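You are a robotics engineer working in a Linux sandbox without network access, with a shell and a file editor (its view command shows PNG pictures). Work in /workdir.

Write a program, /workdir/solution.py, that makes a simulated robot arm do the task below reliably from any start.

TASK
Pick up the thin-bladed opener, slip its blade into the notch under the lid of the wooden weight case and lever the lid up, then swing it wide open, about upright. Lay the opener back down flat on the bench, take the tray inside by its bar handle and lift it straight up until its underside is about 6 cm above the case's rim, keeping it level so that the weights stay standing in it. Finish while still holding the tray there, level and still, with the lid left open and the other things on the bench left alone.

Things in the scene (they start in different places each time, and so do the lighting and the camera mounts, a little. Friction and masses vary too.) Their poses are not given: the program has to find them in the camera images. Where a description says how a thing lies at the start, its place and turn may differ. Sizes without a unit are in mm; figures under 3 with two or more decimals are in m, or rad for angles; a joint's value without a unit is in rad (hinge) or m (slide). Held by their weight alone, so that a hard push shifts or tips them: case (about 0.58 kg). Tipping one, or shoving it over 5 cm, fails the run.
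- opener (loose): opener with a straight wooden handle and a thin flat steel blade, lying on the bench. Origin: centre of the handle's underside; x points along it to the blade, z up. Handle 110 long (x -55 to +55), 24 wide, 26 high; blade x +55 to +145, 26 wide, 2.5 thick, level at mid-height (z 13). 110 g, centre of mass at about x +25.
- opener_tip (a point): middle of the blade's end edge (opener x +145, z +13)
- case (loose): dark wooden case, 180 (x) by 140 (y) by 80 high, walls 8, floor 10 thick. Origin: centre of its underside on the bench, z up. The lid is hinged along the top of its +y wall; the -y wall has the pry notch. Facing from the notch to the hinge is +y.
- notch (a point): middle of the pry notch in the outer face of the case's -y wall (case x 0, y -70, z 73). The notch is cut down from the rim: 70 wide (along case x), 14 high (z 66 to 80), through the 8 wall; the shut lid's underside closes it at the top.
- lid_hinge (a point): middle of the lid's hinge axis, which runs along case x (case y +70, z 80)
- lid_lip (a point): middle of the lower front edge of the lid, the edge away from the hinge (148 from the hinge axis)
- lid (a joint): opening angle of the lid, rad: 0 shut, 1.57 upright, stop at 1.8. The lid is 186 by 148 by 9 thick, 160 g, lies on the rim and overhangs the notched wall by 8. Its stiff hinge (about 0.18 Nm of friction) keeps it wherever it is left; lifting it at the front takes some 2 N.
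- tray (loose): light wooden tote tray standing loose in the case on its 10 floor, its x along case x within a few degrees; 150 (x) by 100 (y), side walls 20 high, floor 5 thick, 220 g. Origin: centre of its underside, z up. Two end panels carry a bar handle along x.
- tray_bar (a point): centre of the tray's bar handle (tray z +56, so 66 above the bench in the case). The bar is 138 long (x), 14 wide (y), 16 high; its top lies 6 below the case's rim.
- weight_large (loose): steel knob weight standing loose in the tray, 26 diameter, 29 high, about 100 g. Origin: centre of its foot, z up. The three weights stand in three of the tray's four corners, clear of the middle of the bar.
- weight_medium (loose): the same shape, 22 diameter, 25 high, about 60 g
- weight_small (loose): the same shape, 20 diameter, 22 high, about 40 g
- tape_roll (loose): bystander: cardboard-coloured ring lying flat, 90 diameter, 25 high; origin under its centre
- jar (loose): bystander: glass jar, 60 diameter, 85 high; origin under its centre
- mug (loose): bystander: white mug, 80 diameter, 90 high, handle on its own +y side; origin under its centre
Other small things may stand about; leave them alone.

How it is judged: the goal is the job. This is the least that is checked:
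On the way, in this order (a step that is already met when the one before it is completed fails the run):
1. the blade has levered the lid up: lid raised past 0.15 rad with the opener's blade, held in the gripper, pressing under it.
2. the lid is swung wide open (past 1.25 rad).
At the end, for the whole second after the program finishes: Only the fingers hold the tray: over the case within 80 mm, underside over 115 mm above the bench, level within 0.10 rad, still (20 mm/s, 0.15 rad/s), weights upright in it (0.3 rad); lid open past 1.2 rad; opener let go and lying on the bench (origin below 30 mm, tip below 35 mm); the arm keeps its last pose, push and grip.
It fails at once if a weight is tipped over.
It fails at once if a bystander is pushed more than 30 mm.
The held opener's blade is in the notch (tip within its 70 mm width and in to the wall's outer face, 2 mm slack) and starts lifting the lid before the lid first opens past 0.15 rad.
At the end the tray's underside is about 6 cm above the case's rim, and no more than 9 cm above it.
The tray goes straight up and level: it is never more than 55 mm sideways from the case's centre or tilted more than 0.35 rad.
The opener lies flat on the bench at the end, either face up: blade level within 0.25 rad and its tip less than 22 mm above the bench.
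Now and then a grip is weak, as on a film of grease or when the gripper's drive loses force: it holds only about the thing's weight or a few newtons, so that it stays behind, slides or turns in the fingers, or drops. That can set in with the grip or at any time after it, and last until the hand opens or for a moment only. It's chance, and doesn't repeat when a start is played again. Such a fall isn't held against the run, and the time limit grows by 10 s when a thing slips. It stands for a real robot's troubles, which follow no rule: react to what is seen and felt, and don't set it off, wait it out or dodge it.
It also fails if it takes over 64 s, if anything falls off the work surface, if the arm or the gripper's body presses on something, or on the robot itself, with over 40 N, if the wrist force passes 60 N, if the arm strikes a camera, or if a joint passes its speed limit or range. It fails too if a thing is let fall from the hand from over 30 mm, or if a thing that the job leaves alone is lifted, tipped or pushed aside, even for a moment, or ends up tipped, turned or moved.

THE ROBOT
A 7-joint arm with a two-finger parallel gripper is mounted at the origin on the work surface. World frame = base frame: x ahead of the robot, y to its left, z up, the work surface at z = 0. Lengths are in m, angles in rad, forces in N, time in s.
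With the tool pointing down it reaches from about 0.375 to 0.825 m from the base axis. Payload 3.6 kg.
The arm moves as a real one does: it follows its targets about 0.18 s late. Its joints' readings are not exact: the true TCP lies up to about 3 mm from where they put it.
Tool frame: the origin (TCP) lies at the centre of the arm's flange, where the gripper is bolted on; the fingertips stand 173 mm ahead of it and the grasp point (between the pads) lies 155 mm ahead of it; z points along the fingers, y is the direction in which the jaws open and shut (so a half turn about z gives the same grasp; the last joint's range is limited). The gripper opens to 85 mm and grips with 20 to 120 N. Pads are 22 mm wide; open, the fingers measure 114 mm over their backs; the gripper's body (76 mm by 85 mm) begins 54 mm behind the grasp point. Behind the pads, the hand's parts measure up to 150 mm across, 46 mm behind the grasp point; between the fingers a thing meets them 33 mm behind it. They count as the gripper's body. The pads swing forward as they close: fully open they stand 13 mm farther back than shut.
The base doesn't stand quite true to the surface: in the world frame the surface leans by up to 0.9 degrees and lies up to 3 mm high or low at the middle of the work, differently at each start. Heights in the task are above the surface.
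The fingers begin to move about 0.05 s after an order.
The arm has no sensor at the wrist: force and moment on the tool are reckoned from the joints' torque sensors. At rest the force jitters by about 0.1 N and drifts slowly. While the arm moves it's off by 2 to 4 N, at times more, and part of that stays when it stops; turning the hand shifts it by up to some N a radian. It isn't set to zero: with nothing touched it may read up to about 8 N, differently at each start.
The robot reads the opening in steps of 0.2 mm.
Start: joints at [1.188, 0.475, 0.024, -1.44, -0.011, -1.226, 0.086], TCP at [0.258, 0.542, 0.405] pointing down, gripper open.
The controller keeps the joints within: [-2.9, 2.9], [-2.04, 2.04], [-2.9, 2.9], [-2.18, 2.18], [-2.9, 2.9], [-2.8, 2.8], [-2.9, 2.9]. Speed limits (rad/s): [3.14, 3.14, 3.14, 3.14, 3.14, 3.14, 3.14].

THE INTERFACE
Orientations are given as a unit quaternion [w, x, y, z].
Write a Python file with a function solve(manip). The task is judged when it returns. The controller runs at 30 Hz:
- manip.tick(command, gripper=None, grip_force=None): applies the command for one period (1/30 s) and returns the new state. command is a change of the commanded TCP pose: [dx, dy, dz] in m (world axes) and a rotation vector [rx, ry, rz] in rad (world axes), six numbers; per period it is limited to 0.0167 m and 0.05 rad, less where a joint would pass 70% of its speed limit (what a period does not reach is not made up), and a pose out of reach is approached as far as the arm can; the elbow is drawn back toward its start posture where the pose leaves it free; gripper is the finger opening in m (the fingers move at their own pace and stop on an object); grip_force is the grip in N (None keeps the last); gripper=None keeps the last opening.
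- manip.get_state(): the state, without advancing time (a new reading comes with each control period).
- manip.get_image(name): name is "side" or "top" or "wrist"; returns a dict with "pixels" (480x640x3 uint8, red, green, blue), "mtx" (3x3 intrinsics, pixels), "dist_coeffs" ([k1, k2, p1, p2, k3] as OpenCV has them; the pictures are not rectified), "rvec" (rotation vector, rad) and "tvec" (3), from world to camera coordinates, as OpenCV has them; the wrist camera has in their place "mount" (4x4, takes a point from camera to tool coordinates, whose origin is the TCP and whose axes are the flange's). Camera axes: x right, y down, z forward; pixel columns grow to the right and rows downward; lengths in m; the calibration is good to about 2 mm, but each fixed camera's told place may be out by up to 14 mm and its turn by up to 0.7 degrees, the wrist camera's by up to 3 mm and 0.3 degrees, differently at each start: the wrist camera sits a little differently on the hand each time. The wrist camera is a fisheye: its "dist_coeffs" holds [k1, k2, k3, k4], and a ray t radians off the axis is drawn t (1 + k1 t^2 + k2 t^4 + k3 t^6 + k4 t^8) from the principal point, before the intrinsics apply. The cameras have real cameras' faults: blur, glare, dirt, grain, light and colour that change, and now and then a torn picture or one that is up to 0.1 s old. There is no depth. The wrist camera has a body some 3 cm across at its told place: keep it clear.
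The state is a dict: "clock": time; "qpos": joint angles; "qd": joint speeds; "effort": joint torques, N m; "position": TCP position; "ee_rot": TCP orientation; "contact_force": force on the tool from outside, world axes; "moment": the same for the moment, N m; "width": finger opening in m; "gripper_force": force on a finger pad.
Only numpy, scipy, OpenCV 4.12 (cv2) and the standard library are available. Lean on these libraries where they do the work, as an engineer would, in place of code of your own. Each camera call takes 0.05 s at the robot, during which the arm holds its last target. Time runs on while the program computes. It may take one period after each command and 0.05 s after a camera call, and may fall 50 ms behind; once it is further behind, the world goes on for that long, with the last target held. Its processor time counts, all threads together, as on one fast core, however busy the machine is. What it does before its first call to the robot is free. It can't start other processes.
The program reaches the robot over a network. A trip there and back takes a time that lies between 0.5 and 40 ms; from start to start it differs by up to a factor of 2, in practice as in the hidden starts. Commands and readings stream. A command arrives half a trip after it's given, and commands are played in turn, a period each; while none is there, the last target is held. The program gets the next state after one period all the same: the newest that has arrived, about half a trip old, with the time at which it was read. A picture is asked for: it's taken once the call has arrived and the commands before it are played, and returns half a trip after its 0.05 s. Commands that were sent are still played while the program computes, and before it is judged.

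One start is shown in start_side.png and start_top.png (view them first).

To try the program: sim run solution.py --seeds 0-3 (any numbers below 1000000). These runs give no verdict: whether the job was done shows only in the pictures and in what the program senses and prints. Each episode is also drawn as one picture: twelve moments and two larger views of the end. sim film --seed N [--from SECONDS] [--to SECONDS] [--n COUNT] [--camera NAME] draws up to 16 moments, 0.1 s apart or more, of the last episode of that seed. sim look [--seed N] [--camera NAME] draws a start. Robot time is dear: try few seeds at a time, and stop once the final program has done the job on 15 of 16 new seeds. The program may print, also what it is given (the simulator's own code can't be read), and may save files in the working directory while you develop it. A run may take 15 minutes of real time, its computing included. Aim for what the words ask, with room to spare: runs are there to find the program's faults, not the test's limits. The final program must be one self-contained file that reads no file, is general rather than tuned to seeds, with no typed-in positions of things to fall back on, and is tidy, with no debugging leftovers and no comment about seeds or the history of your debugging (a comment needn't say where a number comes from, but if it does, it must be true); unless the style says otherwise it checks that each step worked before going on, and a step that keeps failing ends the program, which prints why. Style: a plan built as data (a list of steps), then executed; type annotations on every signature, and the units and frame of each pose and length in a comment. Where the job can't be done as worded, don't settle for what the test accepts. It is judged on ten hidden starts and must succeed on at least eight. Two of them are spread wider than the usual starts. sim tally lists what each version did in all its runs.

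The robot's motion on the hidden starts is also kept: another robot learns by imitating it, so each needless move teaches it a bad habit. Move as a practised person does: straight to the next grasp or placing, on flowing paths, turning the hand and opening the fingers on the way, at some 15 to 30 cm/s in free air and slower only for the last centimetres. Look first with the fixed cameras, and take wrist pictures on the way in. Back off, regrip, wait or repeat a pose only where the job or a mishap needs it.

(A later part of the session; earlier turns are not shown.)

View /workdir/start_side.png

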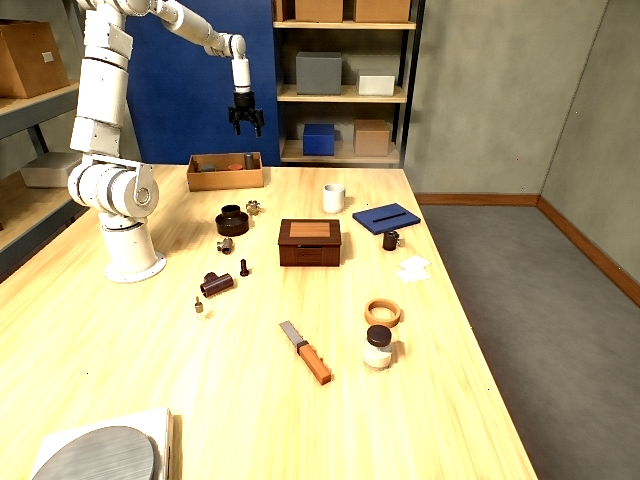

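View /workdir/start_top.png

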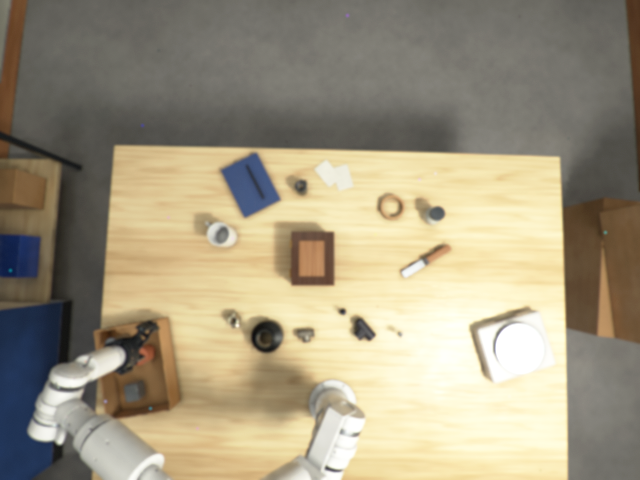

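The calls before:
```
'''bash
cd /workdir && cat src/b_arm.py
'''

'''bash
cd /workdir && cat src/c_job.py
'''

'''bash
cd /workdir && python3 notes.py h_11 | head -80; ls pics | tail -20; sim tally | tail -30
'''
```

```text
# ---------------------------------------------------------------- moving the arm

class Mishap(Exception):
    """A step did not work; the message says what was seen or felt."""


class Blocked(Mishap):
    """The hand, or what it holds, has run into something."""


@dataclass(frozen=True)
class Stroke:
    """One smooth movement. Strokes that overlap in time add up, which rounds the corners between them."""
    path: Callable[[float], Array]  # share of the way -> shift (m, rad, world) from where it began
    start: float  # s of motion time
    cruise: float  # s from its start until it begins to brake
    ramp: float  # s to speed up, and to brake

    def share(self, time: float) -> float:
        """Share of the way covered at `time` (s)."""
        def covered(elapsed: float) -> float:
            u = max(elapsed / self.ramp, 0.0)
            return u ** 3 - u ** 4 / 2 if u < 1 else u - 0.5
        elapsed = time - self.start
        return (covered(elapsed) - covered(elapsed - self.cruise)) * self.ramp / self.cruise


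class Arm:
    """Streams hand poses (world) to the controller and remembers where the hand has been."""

    def __init__(self, manip: Any) -> None:
        self.manip = manip
        self.track: list[tuple[float, Pose]] = []  # clock (s), measured hand
        self.forces: deque[Array] = deque(maxlen=6)  # N, world
        self._read(manip.get_state())
        self.sent = [(self.clock, self.hand)]  # clock (s), commanded hand
        self.origin = self.goal = self.hand  # commanded hand before and after the running strokes
        self.strokes: list[Stroke] = []
        self.time = 0.0  # s of motion time: it stands still while a picture is taken
        self.droop = np.zeros(6)  # shift from the commanded hand to where it settles (m, rad, world)
        self.unloaded = self.force  # N, world
        self.opening: float | None = None  # m
        self.grip_force: float | None = None  # N
        self.guarded = True  # whether FORCE_LIMIT applies
        self.watch: Callable[[], None] | None = None  # called each period; raises Mishap

    def _read(self, state: dict[str, Any]) -> None:
        flange = pose(*state["position"])
        flange[:3, :3] = Rotation.from_quat(state["ee_rot"], scalar_first=True).as_matrix()
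        self.hand, self.clock = flange @ HAND_ON_FLANGE, float(state["clock"])
        self.width, self.pad_force = float(state["width"]), float(state["gripper_force"])
        self.track.append((self.clock, self.hand))
        self.forces.append(np.array(state["contact_force"]))

    @property
    def force(self) -> Array:
        """Force on the hand, averaged over the last few periods (N, world)."""
        return np.mean(self.forces, axis=0)

    @property
    def aim(self) -> Pose:
        """Where the hand will settle once the running strokes have ended (world)."""
        return shifted(self.goal, self.droop)

    def _planned(self, time: float) -> Pose:
        frame = self.origin
        for stroke in self.strokes:
            frame = shifted(frame, stroke.path(stroke.share(time)))
        return frame

    def tick(self) -> None:
        """Advance the strokes by one period, in a step (m, rad) that the controller can take whole."""
        self.time += PERIOD
        to_flange = np.linalg.inv(HAND_ON_FLANGE)
        before = self.sent[-1][1] @ to_flange
        step = shift_between(before, self._planned(self.time) @ to_flange)
        step /= max(1.0, np.linalg.norm(step[:3]) / 0.016, np.linalg.norm(step[3:]) / 0.048)
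        self.sent.append((self.clock, shifted(before, step) @ HAND_ON_FLANGE))
        self._read(self.manip.tick(step, gripper=self.opening, grip_force=self.grip_force))
        if self.time_left() <= 0:
            self.origin, self.strokes = self.goal, []
        # The droop shows on each axis while the hand is nearly still along it.
        early, due, late = (pose_at(self.sent, self.clock - LAG + dt) for dt in (-0.1, 0.0, 0.1))
        stillness = 1 / (1 + (shift_between(early, late) / np.repeat([0.004, 0.015], 3)) ** 2)
        self.droop += 0.15 * stillness * (shift_between(due, self.hand) - self.droop)
        if self.guarded and np.linalg.norm(self.forces[-1] - self.unloaded) > FORCE_LIMIT:
            raise Blocked("the hand ran into something")
        if self.watch:
            self.watch()

    def move(self, *waypoints: Pose, speed: float, ramp: float = 0.5) -> None:
        """Start a stroke through hand poses (world), from where the running strokes will end.

        `speed` is in m/s and `ramp` in s; turning is held to TURN_RATE."""
        shifts = np.array([np.zeros(6)] + [shift_between(self.goal, shifted(w, -self.droop)) for w in waypoints])
        legs = np.diff(shifts, axis=0)
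        times = np.maximum(np.linalg.norm(legs[:, :3], axis=1) / speed, np.linalg.norm(legs[:, 3:], axis=1) / TURN_RATE)
        knots = np.r_[0.0, np.cumsum(times + 0.01)]
        self.strokes.append(Stroke(PchipInterpolator(knots / knots[-1], shifts), self.time, knots[-1], ramp))
        self.goal = shifted(self.goal, shifts[-1])

    def time_left(self) -> float:
        """Seconds until the running strokes have been sent in full."""
        return max((s.start + s.cruise + s.ramp - self.time for s in self.strokes), default=0.0)

    def run_until(self, reached: Callable[[], bool]) -> None:
        """Go on until the condition holds or the strokes run out."""
        while self.strokes and not reached():
            self.tick()

    def run_for(self, seconds: float) -> None:
        for _ in range(round(seconds / PERIOD)):
            self.tick()

    def flow(self) -> None:
        """Go on until the strokes are braking, so that the next one blends in."""
        self.run_until(lambda: all(self.time >= s.start + s.cruise for s in self.strokes))

    def finish(self, after: float = LAG) -> None:
        """Send the strokes in full, then hold for `after` s while the arm catches up."""
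        self.run_until(lambda: False)
        self.run_for(after)

    def brake(self) -> None:
        """Drop the strokes and come smoothly to rest."""
        ramp = 0.2  # s
        velocity = shift_between(self._planned(self.time - PERIOD), self._planned(self.time)) / PERIOD
        self.origin = self._planned(self.time)
        self.strokes = [Stroke(lambda share: velocity * ramp * (share - 0.5), self.time - ramp, ramp, ramp)]
        self.goal = shifted(self.origin, velocity * ramp / 2)

    def give_way(self, distance: float) -> None:
        """Drop the strokes and stop at once, `distance` m from where the hand is, the way it is being pushed."""
        push = self.forces[-1] - self.unloaded
        self.origin = self.goal = self.sent[-1][1]
        self.strokes, self.guarded = [], False
        self.move(pose(*distance * push / np.linalg.norm(push)) @ self.hand, speed=0.4, ramp=0.07)
        self.finish()
        self.guarded = True

    def grip(self, opening: float, force: float | None = None) -> None:
        """Order a finger opening (m) and grip (N); they go out with the next period."""
        self.opening, self.grip_force = opening, force

    def fixed_view(self, name: str) -> View:
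        """A picture from a fixed camera, measured in the world."""
        picture = self.manip.get_image(name)
        self._read(self.manip.get_state())
        return View(picture, np.linalg.inv(shifted(np.eye(4), np.r_[picture["tvec"], picture["rvec"]])))

    def wrist_view(self) -> View:
        """A picture from the wrist camera, measured in the world."""
        picture = self.manip.get_image("wrist")
        self._read(self.manip.get_state())
        on_hand = np.linalg.inv(HAND_ON_FLANGE) @ picture["mount"]
        earlier, hand = (pose_at(self.track, self.clock - PICTURE_AGE + dt) for dt in (-0.04, 0.0))
        camera = hand @ on_hand
        return View(picture, camera, hand, self.width, shift_between(earlier @ on_hand, camera) / 0.04)


def pose_at(track: Sequence[tuple[float, Pose]], clock: float) -> Pose:
    """The pose at `clock` (s), interpolated in a list of (clock, pose)."""
    index = bisect(track, clock, key=lambda entry: entry[0])
    if index in (0, len(track)):
        return track[min(index, len(track) - 1)][1]
    (start, before), (end, after) = track[index - 1:index + 1]
    return shifted(before, shift_between(before, after) * (clock - start) / (end - start))
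```

```text
# ---------------------------------------------------------------- the job

@dataclass
class Job:
    """What is known so far. Poses are in the world (m) unless a comment says otherwise."""
    arm: Arm
    surveyed: bool = False
    case: Pose = field(default_factory=pose)
    case_measured: bool = False  # by the wrist camera
    lid: float = 0.0  # rad; the lid is open at least this far
    opener: Pose = field(default_factory=pose)  # where it was last seen or let go
    opener_lost: bool = False
    rest: Pose | None = None  # where the opener first lay, so a free place to lay it down
    tray: Pose = field(default_factory=pose)  # standing in the case
    tray_fit: Fit | None = None  # a sighting that still holds
    holding: Thing | None = None
    gripped: Pose = field(default_factory=pose)  # the held thing in the hand frame as the jaws closed
    held: Pose = field(default_factory=pose)  # the same as last seen

    @property
    def bench(self) -> float:
        """Height of the bench at the case (m, world)."""
        return float(self.case[2, 3])

    @property
    def lid_open(self) -> bool:
        return self.lid >= WIDE_OPEN

    @property
    def opener_flat(self) -> bool:
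        """Whether the opener lay flat on the bench when last seen or let go."""
        return abs(self.opener[2, 3] - self.bench) < 0.015 and self.opener[2, 2] > np.cos(0.12)


def require(condition: bool, otherwise: str) -> None:
    if not condition:
        raise Mishap(otherwise)


def look(arm: Arm, thing: Thing, guess: Pose, reach: float, span: float, spread: Array = LYING_SPREAD) -> Fit:
    """Sight a thing with the wrist camera, arguments as in Thing.near; a bad picture is taken again."""
    for _ in range(3):
        fit = thing.near(arm.wrist_view(), guess, reach, span, spread)
        if fit.support >= MIN_SUPPORT:
            return fit
        arm.tick()
    raise Mishap(f"the {thing.name} is not where it was expected")


def height_gap(fits: Sequence[Fit]) -> float:
    """By how much sightings differ in height (m)."""
    return float(np.ptp([fit.frame[2, 3] for fit in fits]))


def rise(arm: Arm, height: float) -> None:
    """Start straight up to `height` (m, world) unless already there, and go on until the next stroke can blend in."""
    if arm.aim[2, 3] < height - 0.01:
        arm.move(at_height(arm.aim, height), speed=0.22, ramp=0.4)
        arm.flow()


def grasp_pose(thing: Thing, frame: Pose, along: float = 0.0) -> Pose:
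    """The hand's pose (world) for taking a thing at `frame`, `along` m from its usual grip point.

    The camera goes over the opener's handle, and over the tray's +x end."""
    point = apply(frame, np.array([thing.grip_point[0] + along, 0.0, thing.edge_height]))
    point[2] += thing.grip_point[2] - thing.edge_height
    return pointing_down(point, heading(frame) + (np.pi if thing is OPENER else 0.0))


def take(job: Job, thing: Thing, first: Fit, spread: Array = LYING_SPREAD) -> Pose:
    """Come down on a thing sighted from above, looking once more, and close on it. Returns its pose (world)."""
    arm = job.arm
    grasp = grasp_pose(thing, first.frame)
    arm.move(raised(grasp, 0.04), speed=0.2)
    arm.run_until(lambda: arm.hand[2, 3] < grasp[2, 3] + 0.1)
    second = look(arm, thing, first.frame, 0.03, 0.04, spread)
    frame = merge([first, second])
    arm.move(grasp_pose(thing, frame, tray_balance(second) if thing is TRAY else 0.0), speed=0.08, ramp=0.4)
    arm.finish(0.1)
    arm.grip(0.0, CLOSING_GRIP)
    deadline = arm.time + 0.7
    while arm.pad_force < WEAK_GRIP or arm.width > thing.thickness + 0.004:
        if arm.time > deadline:
            raise Mishap(f"no firm grip on the {thing.name}: {arm.pad_force:.0f} N at {arm.width * 1000:.0f} mm")
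        arm.tick()
    if arm.width < thing.thickness - 0.005:
        raise Mishap(f"the fingers missed the {thing.name}")
    # The jaws have centred the thing on themselves; one more picture fixes its place between them.
    held = np.linalg.inv(arm.hand) @ frame
    held = shifted(held, np.array([0, -held[1, 3], 0, 0, 0, -np.arctan(held[1, 0] / held[0, 0])]))
    fit = refine(arm.wrist_view().in_hand(), thing.shape, held, HELD_SPREAD, 14)
    job.gripped = job.held = fit.frame if fit.support >= MIN_SUPPORT else held
    job.holding = thing
    feel_grip(job)
    return arm.hand @ job.held


def jaws_filled(job: Job) -> bool:
    """Whether the finger opening still matches the held thing."""
    return abs(job.arm.width - job.holding.thickness) < 0.005


def feel_grip(job: Job) -> None:
    """From now on, tighten the grip once the held thing is off its support and break off if the grip fails."""
    arm, thing = job.arm, job.holding
    start_height = arm.hand[2, 3]  # m, world
    recent: deque[float] = deque([CLOSING_GRIP], maxlen=3)  # N on a pad

    def watch() -> None:
        recent.append(arm.pad_force)
        if arm.hand[2, 3] > start_height + 0.002:
            arm.grip(0.0, CARRYING_GRIP)
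        require(jaws_filled(job) and max(recent) >= WEAK_GRIP,
                f"the grip on the {thing.name} failed: {arm.pad_force:.0f} N at {arm.width * 1000:.0f} mm")

    arm.watch = watch


def check_hold(job: Job) -> View:
    """See that the held thing sits level in the fingers where it was gripped. Returns the picture."""
    for _ in range(2):
        view = job.arm.wrist_view()
        fit = job.holding.in_fingers(view, job.gripped)
        slide, turn = np.linalg.norm(fit.frame[:3, 3] - job.gripped[:3, 3]), abs(dip(fit.frame))
        if fit.support >= 0.5 and slide < MAX_SLIDE and turn < MAX_TURN:
            job.held = fit.frame
            return view
        job.arm.tick()
    raise Mishap(f"the {job.holding.name} has moved in the fingers")


def still_held(job: Job) -> bool:
    """After a mishap: whether the thing is still between the pads and, if so, how it sits there now."""
    arm, thing = job.arm, job.holding
    arm.finish(0.1)
    if not jaws_filled(job):
        return False
    fit = thing.in_fingers(arm.wrist_view(), job.gripped)
    if fit.support >= MIN_SUPPORT:
        job.held = fit.frame
    elif arm.pad_force < 0.5 and fit.support < 0.5:
        return False
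    elif thing is OPENER:
        job.held = pose(pitch=STEEP_HANG) @ job.gripped
    return True


def lower_and_release(job: Job, waypoints: Sequence[Pose]) -> bool:
    """Lower the held thing through hand poses (world), stopping early on firm contact, and let go.

    Returns whether it was still held by then."""
    arm = job.arm
    arm.move(raised(waypoints[0], 0.015), speed=0.18)
    arm.flow()
    arm.grip(0.0, CLOSING_GRIP)
    arm.move(*waypoints, speed=0.06, ramp=0.3)
    in_air = arm.force[2]  # N
    arm.run_until(lambda: arm.forces[-1][2] > in_air + 15)
    if arm.strokes:
        arm.give_way(0.001)
    held = jaws_filled(job)
    arm.watch = job.holding = None
    arm.finish(0.1)
    arm.grip(OPENING)
    arm.finish(0.1)
    return held


def carry_opener(job: Job, goal: Pose) -> None:
    """Take the held opener out from under the lid if need be, and over everything to above `goal` (hand, world)."""
    arm = job.arm
    opener = arm.aim @ job.held
    tip = apply(np.linalg.inv(job.case) @ opener, TIP)  # m, case frame
    if not job.lid_open and abs(tip[0]) < 0.1 and -0.085 < tip[1] < 0.1:
        backward = np.maximum(-opener[:3, 0], [-1.0, -1.0, 0.15])  # along the blade, and never downward
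        distance = (tip[1] - STANDOFF_Y) / max(-backward @ job.case[:3, 1], 0.5)
        arm.move(pose(*backward * distance) @ arm.aim, speed=0.15, ramp=0.3)
        arm.flow()
    hang = max(hand[2, 3] - apply(hand @ job.held, UNDERSIDE)[:, 2].min() for hand in (arm.aim, goal))  # m
    height = max(job.bench + CARRY_CLEARANCE + hang, goal[2, 3])
    rise(arm, height)
    arm.move(at_height(goal, height), speed=TRAVEL_SPEED)
    arm.flow()


def prying_pose(job: Job, angle: float, tip_y: float | None = None) -> Pose:
    """The hand's pose (world) with the tip at `angle` (rad) about the hinge, or level with that at `tip_y` (m, case)."""
    y = HINGE_Y - PRY_RADIUS * np.cos(angle) if tip_y is None else tip_y
    tilt = np.interp(angle, [NOTCH_ANGLE, 0.7], [BLADE_TILT, -BLADE_TILT])
    tip = pose(0.0, y, RIM_Z + PRY_RADIUS * np.sin(angle), np.pi / 2, tilt)
    return job.case @ tip @ pose(*-TIP) @ np.linalg.inv(job.held)


def entry_angle(job: Job) -> float:
    """The tip's angle about the hinge (rad) at which it goes in under the lid."""
    return max(NOTCH_ANGLE, job.lid - 0.15)


def follow_lid(job: Job, start: float, end: float, speed: float) -> None:
    """Start the tip along the lid's arc between two angles (rad) at `speed` m/s."""
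    angles = np.linspace(start, end, int(np.ceil((end - start) / 0.12)) + 1)[1:]
    job.arm.move(*(prying_pose(job, angle) for angle in angles), speed=speed, ramp=0.4)


# ---------------------------------------------------------------- the steps

def find_opener_from_afar(job: Job, views: Sequence[View]) -> Pose:
    """The opener's rough pose on the bench (world), from the fixed cameras' pictures."""
    centre = pose(*WORK_CENTRE)
    found = search([view.without(CASE.shape.blocks, job.case) for view in views],
                   turned(OPENER.shape, centre, np.pi, np.pi / 24), OPENER.middle(centre), WORK_REACH, 0.005)
    if found.score < MIN_SCORE:
        raise Mishap("the opener is not to be seen")
    return found.frame


def survey(job: Job) -> None:
    """Find the case and the opener roughly with the fixed cameras."""
    views = [job.arm.fixed_view(name) for name in ("top", "side")]
    centre = pose(*WORK_CENTRE)
    found = search(views, turned(case_shape(None), centre, np.pi / 2, np.pi / 30), CASE.middle(centre), WORK_REACH, 0.006)
    if found.score < MIN_SCORE:
        raise Mishap("the case is not to be seen")
    job.case = found.frame
    job.opener = find_opener_from_afar(job, views)
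    job.surveyed = True


def measure_case(job: Job) -> None:
    """Fly level over the case toward the opener, and measure the case in passing."""
    arm = job.arm
    arm.grip(OPENING)
    rise(arm, SURVEY_HEIGHT)
    above_opener = at_height(grasp_pose(OPENER, job.opener), SURVEY_HEIGHT)
    # The camera has its clearest view 30 mm to its own side of the fingers.
    over_case = pointing_down(np.r_[job.case[:2, 3], SURVEY_HEIGHT], heading(above_opener)) @ pose(-0.03)
    arm.move(over_case, above_opener, speed=TRAVEL_SPEED, ramp=0.6)
    arm.run_until(lambda: np.linalg.norm(arm.hand[:2, 3] - over_case[:2, 3]) < 0.06)
    fits = [look(arm, CASE, job.case, 0.06, 0.12)]
    while len(fits) < 2 or len(fits) == 2 and height_gap(fits) > 0.002:  # a third picture settles a disagreement
        arm.run_for(0.2)
        fits.append(look(arm, CASE, fits[0].frame, 0.03, 0.04))
    fits = min(combinations(fits, 2), key=height_gap)
    if min(fit.support for fit in fits) < 0.9:
        # Only the lid's inlay, which lies nearer the hinge, tells the notched side from above.
        others = [CASE.near(fit.view, fit.frame @ pose(y=-0.008, yaw=np.pi), 0.01, 0.0) for fit in fits]
        if sum(fit.support for fit in others) > sum(fit.support for fit in fits) + 0.15:
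            fits = others
    job.case, job.case_measured = merge(fits), True


def pick_up_opener(job: Job) -> None:
    arm = job.arm
    arm.grip(OPENING)
    above = grasp_pose(OPENER, job.opener)
    rise(arm, above[2, 3] + 0.15)
    above = at_height(above, arm.aim[2, 3])
    if np.linalg.norm(shift_between(arm.aim, above)) > 0.03:
        arm.move(above, speed=TRAVEL_SPEED)
    arm.flow()
    spread = LYING_SPREAD if job.opener_flat else FALLEN_SPREAD
    job.opener_lost = True  # until the fingers have it
    job.opener = take(job, OPENER, look(arm, OPENER, job.opener, 0.06, 0.16, spread), spread)
    job.opener_lost = False
    if job.rest is None:
        job.rest = pose(*job.opener[:3, 3], heading(job.opener))
    require(job.lid_open or abs(dip(job.held)) < MAX_TURN, "the opener was not lying level")


def insert_blade(job: Job) -> None:
    """Carry the opener to the notch and slip the blade in under the lid."""
    arm, angle = job.arm, entry_angle(job)
    carry_opener(job, prying_pose(job, angle, STANDOFF_Y))
    check_hold(job)
    arm.move(prying_pose(job, angle, STANDOFF_Y), speed=0.12, ramp=0.4)
    arm.finish(0.0)
    inside = prying_pose(job, angle)
    arm.move(inside, speed=0.07 if job.lid == 0 else 0.15, ramp=0.3)
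    arm.run_for(0.2)
    arm.move(inside, speed=0.07, ramp=0.2)  # takes out the droop that has shown since coming down
    in_air = arm.force  # N, world
    while arm.time_left() > 0.25:
        arm.tick()
        if (in_air - arm.force) @ job.case[:3, 1] > 5.5:
            job.case_measured = job.lid > 0
            raise Blocked("the blade met the case, not the notch")


def lever_lid(job: Job) -> None:
    """Tip the blade up under the lid until the lid is well off the rim."""
    follow_lid(job, entry_angle(job), LEVERED, 0.07)
    job.arm.flow()
    check_hold(job)


def swing_lid(job: Job) -> None:
    """Push the lid on round its hinge, then see that the tray lies uncovered."""
    arm = job.arm
    follow_lid(job, max(LEVERED, entry_angle(job)), WIDE_OPEN, 0.13)
    for pictures_left in (3, 2):
        arm.run_for(arm.time_left() / pictures_left)
        check_hold(job)
        job.lid = max(job.lid, LEVERED)
    arm.finish()
    for _ in range(3):
        view = check_hold(job)
        view = view.without(OPENER.shape.blocks, view.hand @ job.held).without(NOTCHED_WALL, job.case)
        yaw = 0.0 if job.case[:3, 0] @ job.case[:3, 3] > 0 else np.pi  # the tray's +x is its end away from the base
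        fit = TRAY.near(view, job.case @ pose(z=FLOOR_Z, yaw=yaw), 0.025, 0.12)
        # A shut lid's grain can pass for a faint tray, so a faint tray must also fit better than a shut lid.
        if fit.support > 0.85 or fit.support > max(MIN_SUPPORT, CASE.near(view, job.case, 0.03, 0.04).support):
            job.lid, job.tray, job.tray_fit = WIDE_OPEN, fit.frame, fit
            return
    job.lid, job.case_measured = 0.0, False
    raise Mishap("the tray is not to be seen, so the lid has not opened")


def lay_opener_down(job: Job) -> None:
    """Put the opener back where it first lay. If it has turned in the fingers, the bench turns it back."""
    arm = job.arm
    upright = grasp_pose(OPENER, job.rest)
    tilt = dip(upright @ job.held)
    pivot = UNDERSIDE[-1 if tilt > 0 else 0]  # the end that touches down first
    waypoints = []
    for angle in np.linspace(0.0, tilt, int(abs(tilt) / 0.1) + 1)[::-1]:
        opener = job.rest @ pose(*pivot, pitch=angle) @ pose(*-pivot)
        opener = raised(opener, job.rest[2, 3] + 0.003 - apply(opener, UNDERSIDE)[:, 2].min())
        waypoints.append(pointing_down((opener @ np.linalg.inv(job.held))[:3, 3], heading(upright)))
    if np.linalg.norm(shift_between(arm.aim, waypoints[0])[[0, 1, 5]] * [1, 1, 0.1]) > 0.015:
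        carry_opener(job, waypoints[0])
    job.opener, job.opener_lost = job.rest, True  # until it is seen lying there
    if not lower_and_release(job, waypoints):
        raise Mishap("the opener fell from the fingers")
    arm.move(at_height(arm.aim, job.bench + HOVER_HEIGHT), speed=0.22, ramp=0.4)
    arm.flow()
    job.opener = at_height(look(arm, OPENER, job.rest, 0.03, 0.12).frame, job.rest[2, 3])
    job.opener_lost = False


def put_back_opener(job: Job) -> None:
    """After a mishap, lay the opener down for a fresh grip, unless it has fallen already."""
    if still_held(job):
        job.arm.watch = lambda: require(jaws_filled(job), "the opener fell from the fingers")
        lay_opener_down(job)
    else:
        job.opener, job.opener_lost, job.holding = job.arm.hand @ job.held, True, None


def search_below(job: Job) -> Fit:
    """The likeliest opener in one wrist picture from above job.opener: flat, on the case, or leaning on it."""
    arm = job.arm
    spot = np.r_[apply(job.opener, np.array([0.045, 0.0, 0.0]))[:2], SEARCH_HEIGHT]  # m, world
    arm.move(pointing_down(spot, heading(arm.aim)) @ pose(-0.04), speed=TRAVEL_SPEED)
    arm.finish()
    view = arm.wrist_view()
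    lies = [(0.0, 0.0)]  # height of the opener's origin above the bench (m), and its dip (rad)
    if np.linalg.norm(spot[:2] - job.case[:2, 3]) < 0.4:
        lies += [(0.068, 0.0), (0.087, 0.0), (0.02, -0.38), (0.032, -0.62), (0.043, -0.9), (0.075, 0.3), (0.09, 0.6)]
    rated = []
    for height, tilt in lies:
        guess = pose(*spot[:2], job.bench + height, pitch=tilt)
        found = search([view], turned(OPENER.shape, guess, np.pi, 0.09), OPENER.middle(guess), (0.18, 0.18), 0.005)
        fit = OPENER.near(view, found.frame, 0.01, 0.04, LYING_SPREAD if height == 0 else FALLEN_SPREAD)
        rated.append((fit.support + found.score, fit))
    return max(rated, key=lambda entry: entry[0])[1]


def find_opener(job: Job) -> None:
    """Look for the opener from above the place where it was lost, then from above the best candidate."""
    job.arm.grip(OPENING)
    rise(job.arm, SEARCH_HEIGHT)
    for needed in (0.85, MIN_SUPPORT):
        fit = search_below(job)
        if fit.support >= needed:
            job.opener, job.opener_lost = fit.frame, False
            return
        if fit.support < 0.55:
            break
        job.opener = fit.frame
    job.opener = find_opener_from_afar(job, [job.arm.fixed_view(name) for name in ("top", "side")])
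    job.opener_lost = False


def grasp_tray(job: Job) -> None:
    """Reach into the case and take the bar where the tray balances."""
    arm, height = job.arm, job.bench + HOVER_HEIGHT
    arm.grip(OPENING)
    rise(arm, height)
    arm.move(at_height(grasp_pose(TRAY, job.tray), height), speed=TRAVEL_SPEED)
    arm.flow()
    first, job.tray_fit = job.tray_fit, None
    job.tray = take(job, TRAY, first or look(arm, TRAY, job.tray, 0.03, 0.16))


def lift_tray(job: Job) -> None:
    """Lift the tray straight up, seeing that it stays put in the fingers, and hold it there."""
    arm = job.arm
    start = arm.aim
    arm.move(raised(start, job.bench + TRAY_HEIGHT - job.tray[2, 3]), speed=0.13, ramp=0.6)
    arm.run_until(lambda: arm.hand[2, 3] > start[2, 3] + 0.025)
    check_hold(job)
    arm.finish(0.4)
    check_hold(job)
    tray = np.linalg.inv(job.case) @ arm.hand @ job.held  # m, case frame
    require(abs(tray[2, 3] - TRAY_HEIGHT) < 0.015 and tray[2, 2] > np.cos(0.07), "the tray is not level at its height")
    arm.finish(0.1)


def put_back_tray(job: Job) -> None:
    """After a mishap, level the tray and stand it in the case again for a fresh grip, unless it has fallen."""
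    arm = job.arm
    if still_held(job):
        seat = raised(job.tray, 0.002) @ np.linalg.inv(job.held)
        if arm.aim[2, 3] > seat[2, 3] + 0.03:
            arm.move(at_height(seat, arm.aim[2, 3]), speed=0.1, ramp=0.3)
            arm.flow()
        lower_and_release(job, [seat])
    job.holding = None


@dataclass(frozen=True)
class Step:
    name: str
    act: Callable[[Job], None]  # raises Mishap if it did not work
    needed: Callable[[Job], bool]


# After a mishap the plan starts over; `needed` passes over what is done and brings in the remedies.
PLAN = [
    Step("survey the bench", survey, lambda job: not job.surveyed),
    Step("put the opener back", put_back_opener, lambda job: job.holding is OPENER),
    Step("put the tray back", put_back_tray, lambda job: job.holding is TRAY),
    Step("find the opener", find_opener, lambda job: job.opener_lost),
    Step("measure the case", measure_case, lambda job: not job.case_measured),
    Step("pick up the opener", pick_up_opener, lambda job: not (job.lid_open and job.opener_flat)),
    Step("slip the blade into the notch", insert_blade, lambda job: not job.lid_open),
    Step("lever the lid up", lever_lid, lambda job: not job.lid_open),
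    Step("swing the lid open", swing_lid, lambda job: not job.lid_open),
    Step("lay the opener down", lay_opener_down, lambda job: job.holding is OPENER),
    Step("grasp the tray", grasp_tray, lambda job: True),
    Step("lift the tray", lift_tray, lambda job: True),
]


def solve(manip: Any) -> None:
    """Run the plan; give up, saying why, when one step keeps failing."""
    job = Job(Arm(manip))
    failures: Counter[str] = Counter()
    while True:
        try:
            for step in PLAN:
                if step.needed(job):
                    step.act(job)
            print("Done: the lid is open, the opener laid down and the tray held above the case.")
            return
        except Mishap as mishap:
            job.arm.watch = None
            if isinstance(mishap, Blocked):
                job.arm.give_way(0.005)
            else:
                job.arm.brake()
            failures[step.name] += 1
            if failures[step.name] >= MAX_FAILURES:
                print(f"Giving up: could not {step.name}: {mishap}.")
                return
            print(f"Trouble in '{step.name}': {mishap}.")
```

```text
== h_11
0.00 survey the bench
0.15 measure the case
2.75     near case [614.3 106.3  -4.5] [-15.5   0.   -0. ] sup 0.96
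3.02     near case [614.7 106.9  -4.5] [-15.7  -0.   -0. ] sup 1.00
3.02 pick up the opener
4.74     near opener [ 439.7 -397.6   -5.9] [134.   -1.3  -2.1] sup 0.96
5.96     near opener [ 439.4 -400.1   -1.4] [135.    2.   -1.2] sup 0.96
7.31 slip the blade into the notch
9.06     in_fingers opener [26.6  0.4 31.3] [179.9  -1.7 178.6] sup 1.00
10.69 lever the lid up
11.38     in_fingers opener [26.7  0.4 31.2] [-179.9   -1.7  178.6] sup 1.00
11.38 swing the lid open
11.99     in_fingers opener [26.8  0.5 31.1] [-180.    -1.8  178.7] sup 1.00
12.60     in_fingers opener [26.8  0.2 31.2] [-179.7   -1.7  178.7] sup 1.00
13.42     in_fingers opener [26.8  0.3 31.3] [-179.8   -1.6  178.6] sup 1.00
13.42     near tray [628.2 136.2 -10.3] [-10.5  -0.    0.1] sup 0.32
13.42     near case [627.7 137.7 -17.8] [-16.8   0.    0.1] sup 0.56
13.50     in_fingers opener [26.8  0.3 31.2] [-179.8   -1.6  178.6] sup 1.00
13.50     near tray [626.2 134.   -3.4] [-16.8   0.    0. ] sup 0.68
13.50     near case [628.8 138.8 -17.6] [-17.8   0.    0.1] sup 0.51
13.58     in_fingers opener [26.8  0.3 31.2] [-179.8   -1.6  178.6] sup 1.00
13.58     near tray [626.1 133.7  -3.4] [-16.9   0.   -0. ] sup 0.66
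13.58     near case [625.2 132.4 -17.4] [-15.6  -0.1  -0. ] sup 0.61
13.58 !! the tray is not to be seen, so the lid has not opened
13.58 put the opener back
14.02     in_fingers opener [26.8  0.3 31.2] [-179.8   -1.7  178.6] sup 1.00
18.60     near opener [ 440.8 -402.1   -3.8] [133.4   0.   -0. ] sup 0.95
18.60 measure the case
21.02     near case [614.4 111.9 -17. ] [-17.   -0.1  -0. ] sup 0.51
21.13     near case [614.9 113.9 -17.1] [-17.3  -0.1  -0. ] sup 0.49
21.25     near case [616.5 117.9 -17.3] [-17.2  -0.1  -0. ] sup 0.53
21.28 !! the case is not where it was expected
21.28 measure the case
21.37     near case [615.4 116.  -17.3] [-16.9  -0.1  -0. ] sup 0.54
21.48     near case [622.3 136.6 -15.8] [-16.1  -0.1   0.1] sup 0.71
21.60     near case [616.2 117.1 -16. ] [-17.1  -0.    0.1] sup 0.58
21.63 !! the case is not where it was expected
21.63 measure the case
21.72     near case [616.  117.4 -16.9] [-16.8  -0.1  -0. ] sup 0.54
21.83     near case [615.9 119.3 -15.3] [-17.6  -0.1  -0. ] sup 0.54
21.95     near case [617.6 120.8 -14.5] [-16.4  -0.1   0.2] sup 0.37
21.98 !! the case is not where it was expected
film_37_6.png
film_37_7.png
film_37_8.png
film_37_9.png
film_38_2.png
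film_39_3.png
film_40_10.png
film_41_2.png
film_42_3.png
film_43_10.png
film_44_3.png
film_45_11.png
look_1.png
look_2.png
look_3.png
look_4.png
look_5.png
part_0_20.png
part_1_22.png
part_2_0.png
versions 1-8: 27 runs
version 9, dev.py: 2 runs, on seeds 0-1; peak wrist force 64 N, highest fall 1 mm, largest shift of a thing to be left alone 0 mm
version 10, devf.py: 1 runs, on seeds 0; peak wrist force 72 N, highest fall 0 mm, largest shift of a thing to be left alone 0 mm
version 11, devf.py: 1 runs, on seeds 0; peak wrist force 14 N, highest fall 6 mm, largest shift of a thing to be left alone 0 mm
version 12, dev.py: 6 runs, on seeds 4-9; peak wrist force 21 N, highest fall 7 mm, largest shift of a thing to be left alone 0 mm
version 13, devf.py: 1 runs, on seeds 2; peak wrist force 15 N, highest fall 93 mm, largest shift of a thing to be left alone 0 mm
version 14, devf.py: 1 runs, on seeds 3; peak wrist force 20 N, highest fall 79 mm, largest shift of a thing to be left alone 0 mm
version 15, devf.py: 1 runs, on seeds 10; peak wrist force 22 N, highest fall 61 mm, largest shift of a thing to be left alone 0 mm
version 16, devf.py: 1 runs, on seeds 2; peak wrist force 16 N, highest fall 20 mm, largest shift of a thing to be left alone 0 mm
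version 17, devf.py: 1 runs, on seeds 3; peak wrist force 11 N, highest fall 0 mm, largest shift of a thing to be left alone 0 mm
version 18, devf.py: 1 runs, on seeds 10; peak wrist force 21 N, highest fall 70 mm, largest shift of a thing to be left alone 0 mm
version 19, devf.py: 1 runs, on seeds 3; peak wrist force 14 N, highest fall 0 mm, largest shift of a thing to be left alone 0 mm
version 20, devf.py: 1 runs, on seeds 11; peak wrist force 14 N, highest fall 1 mm, largest shift of a thing to be left alone 0 mm
The program as it stands hasn't run.
```

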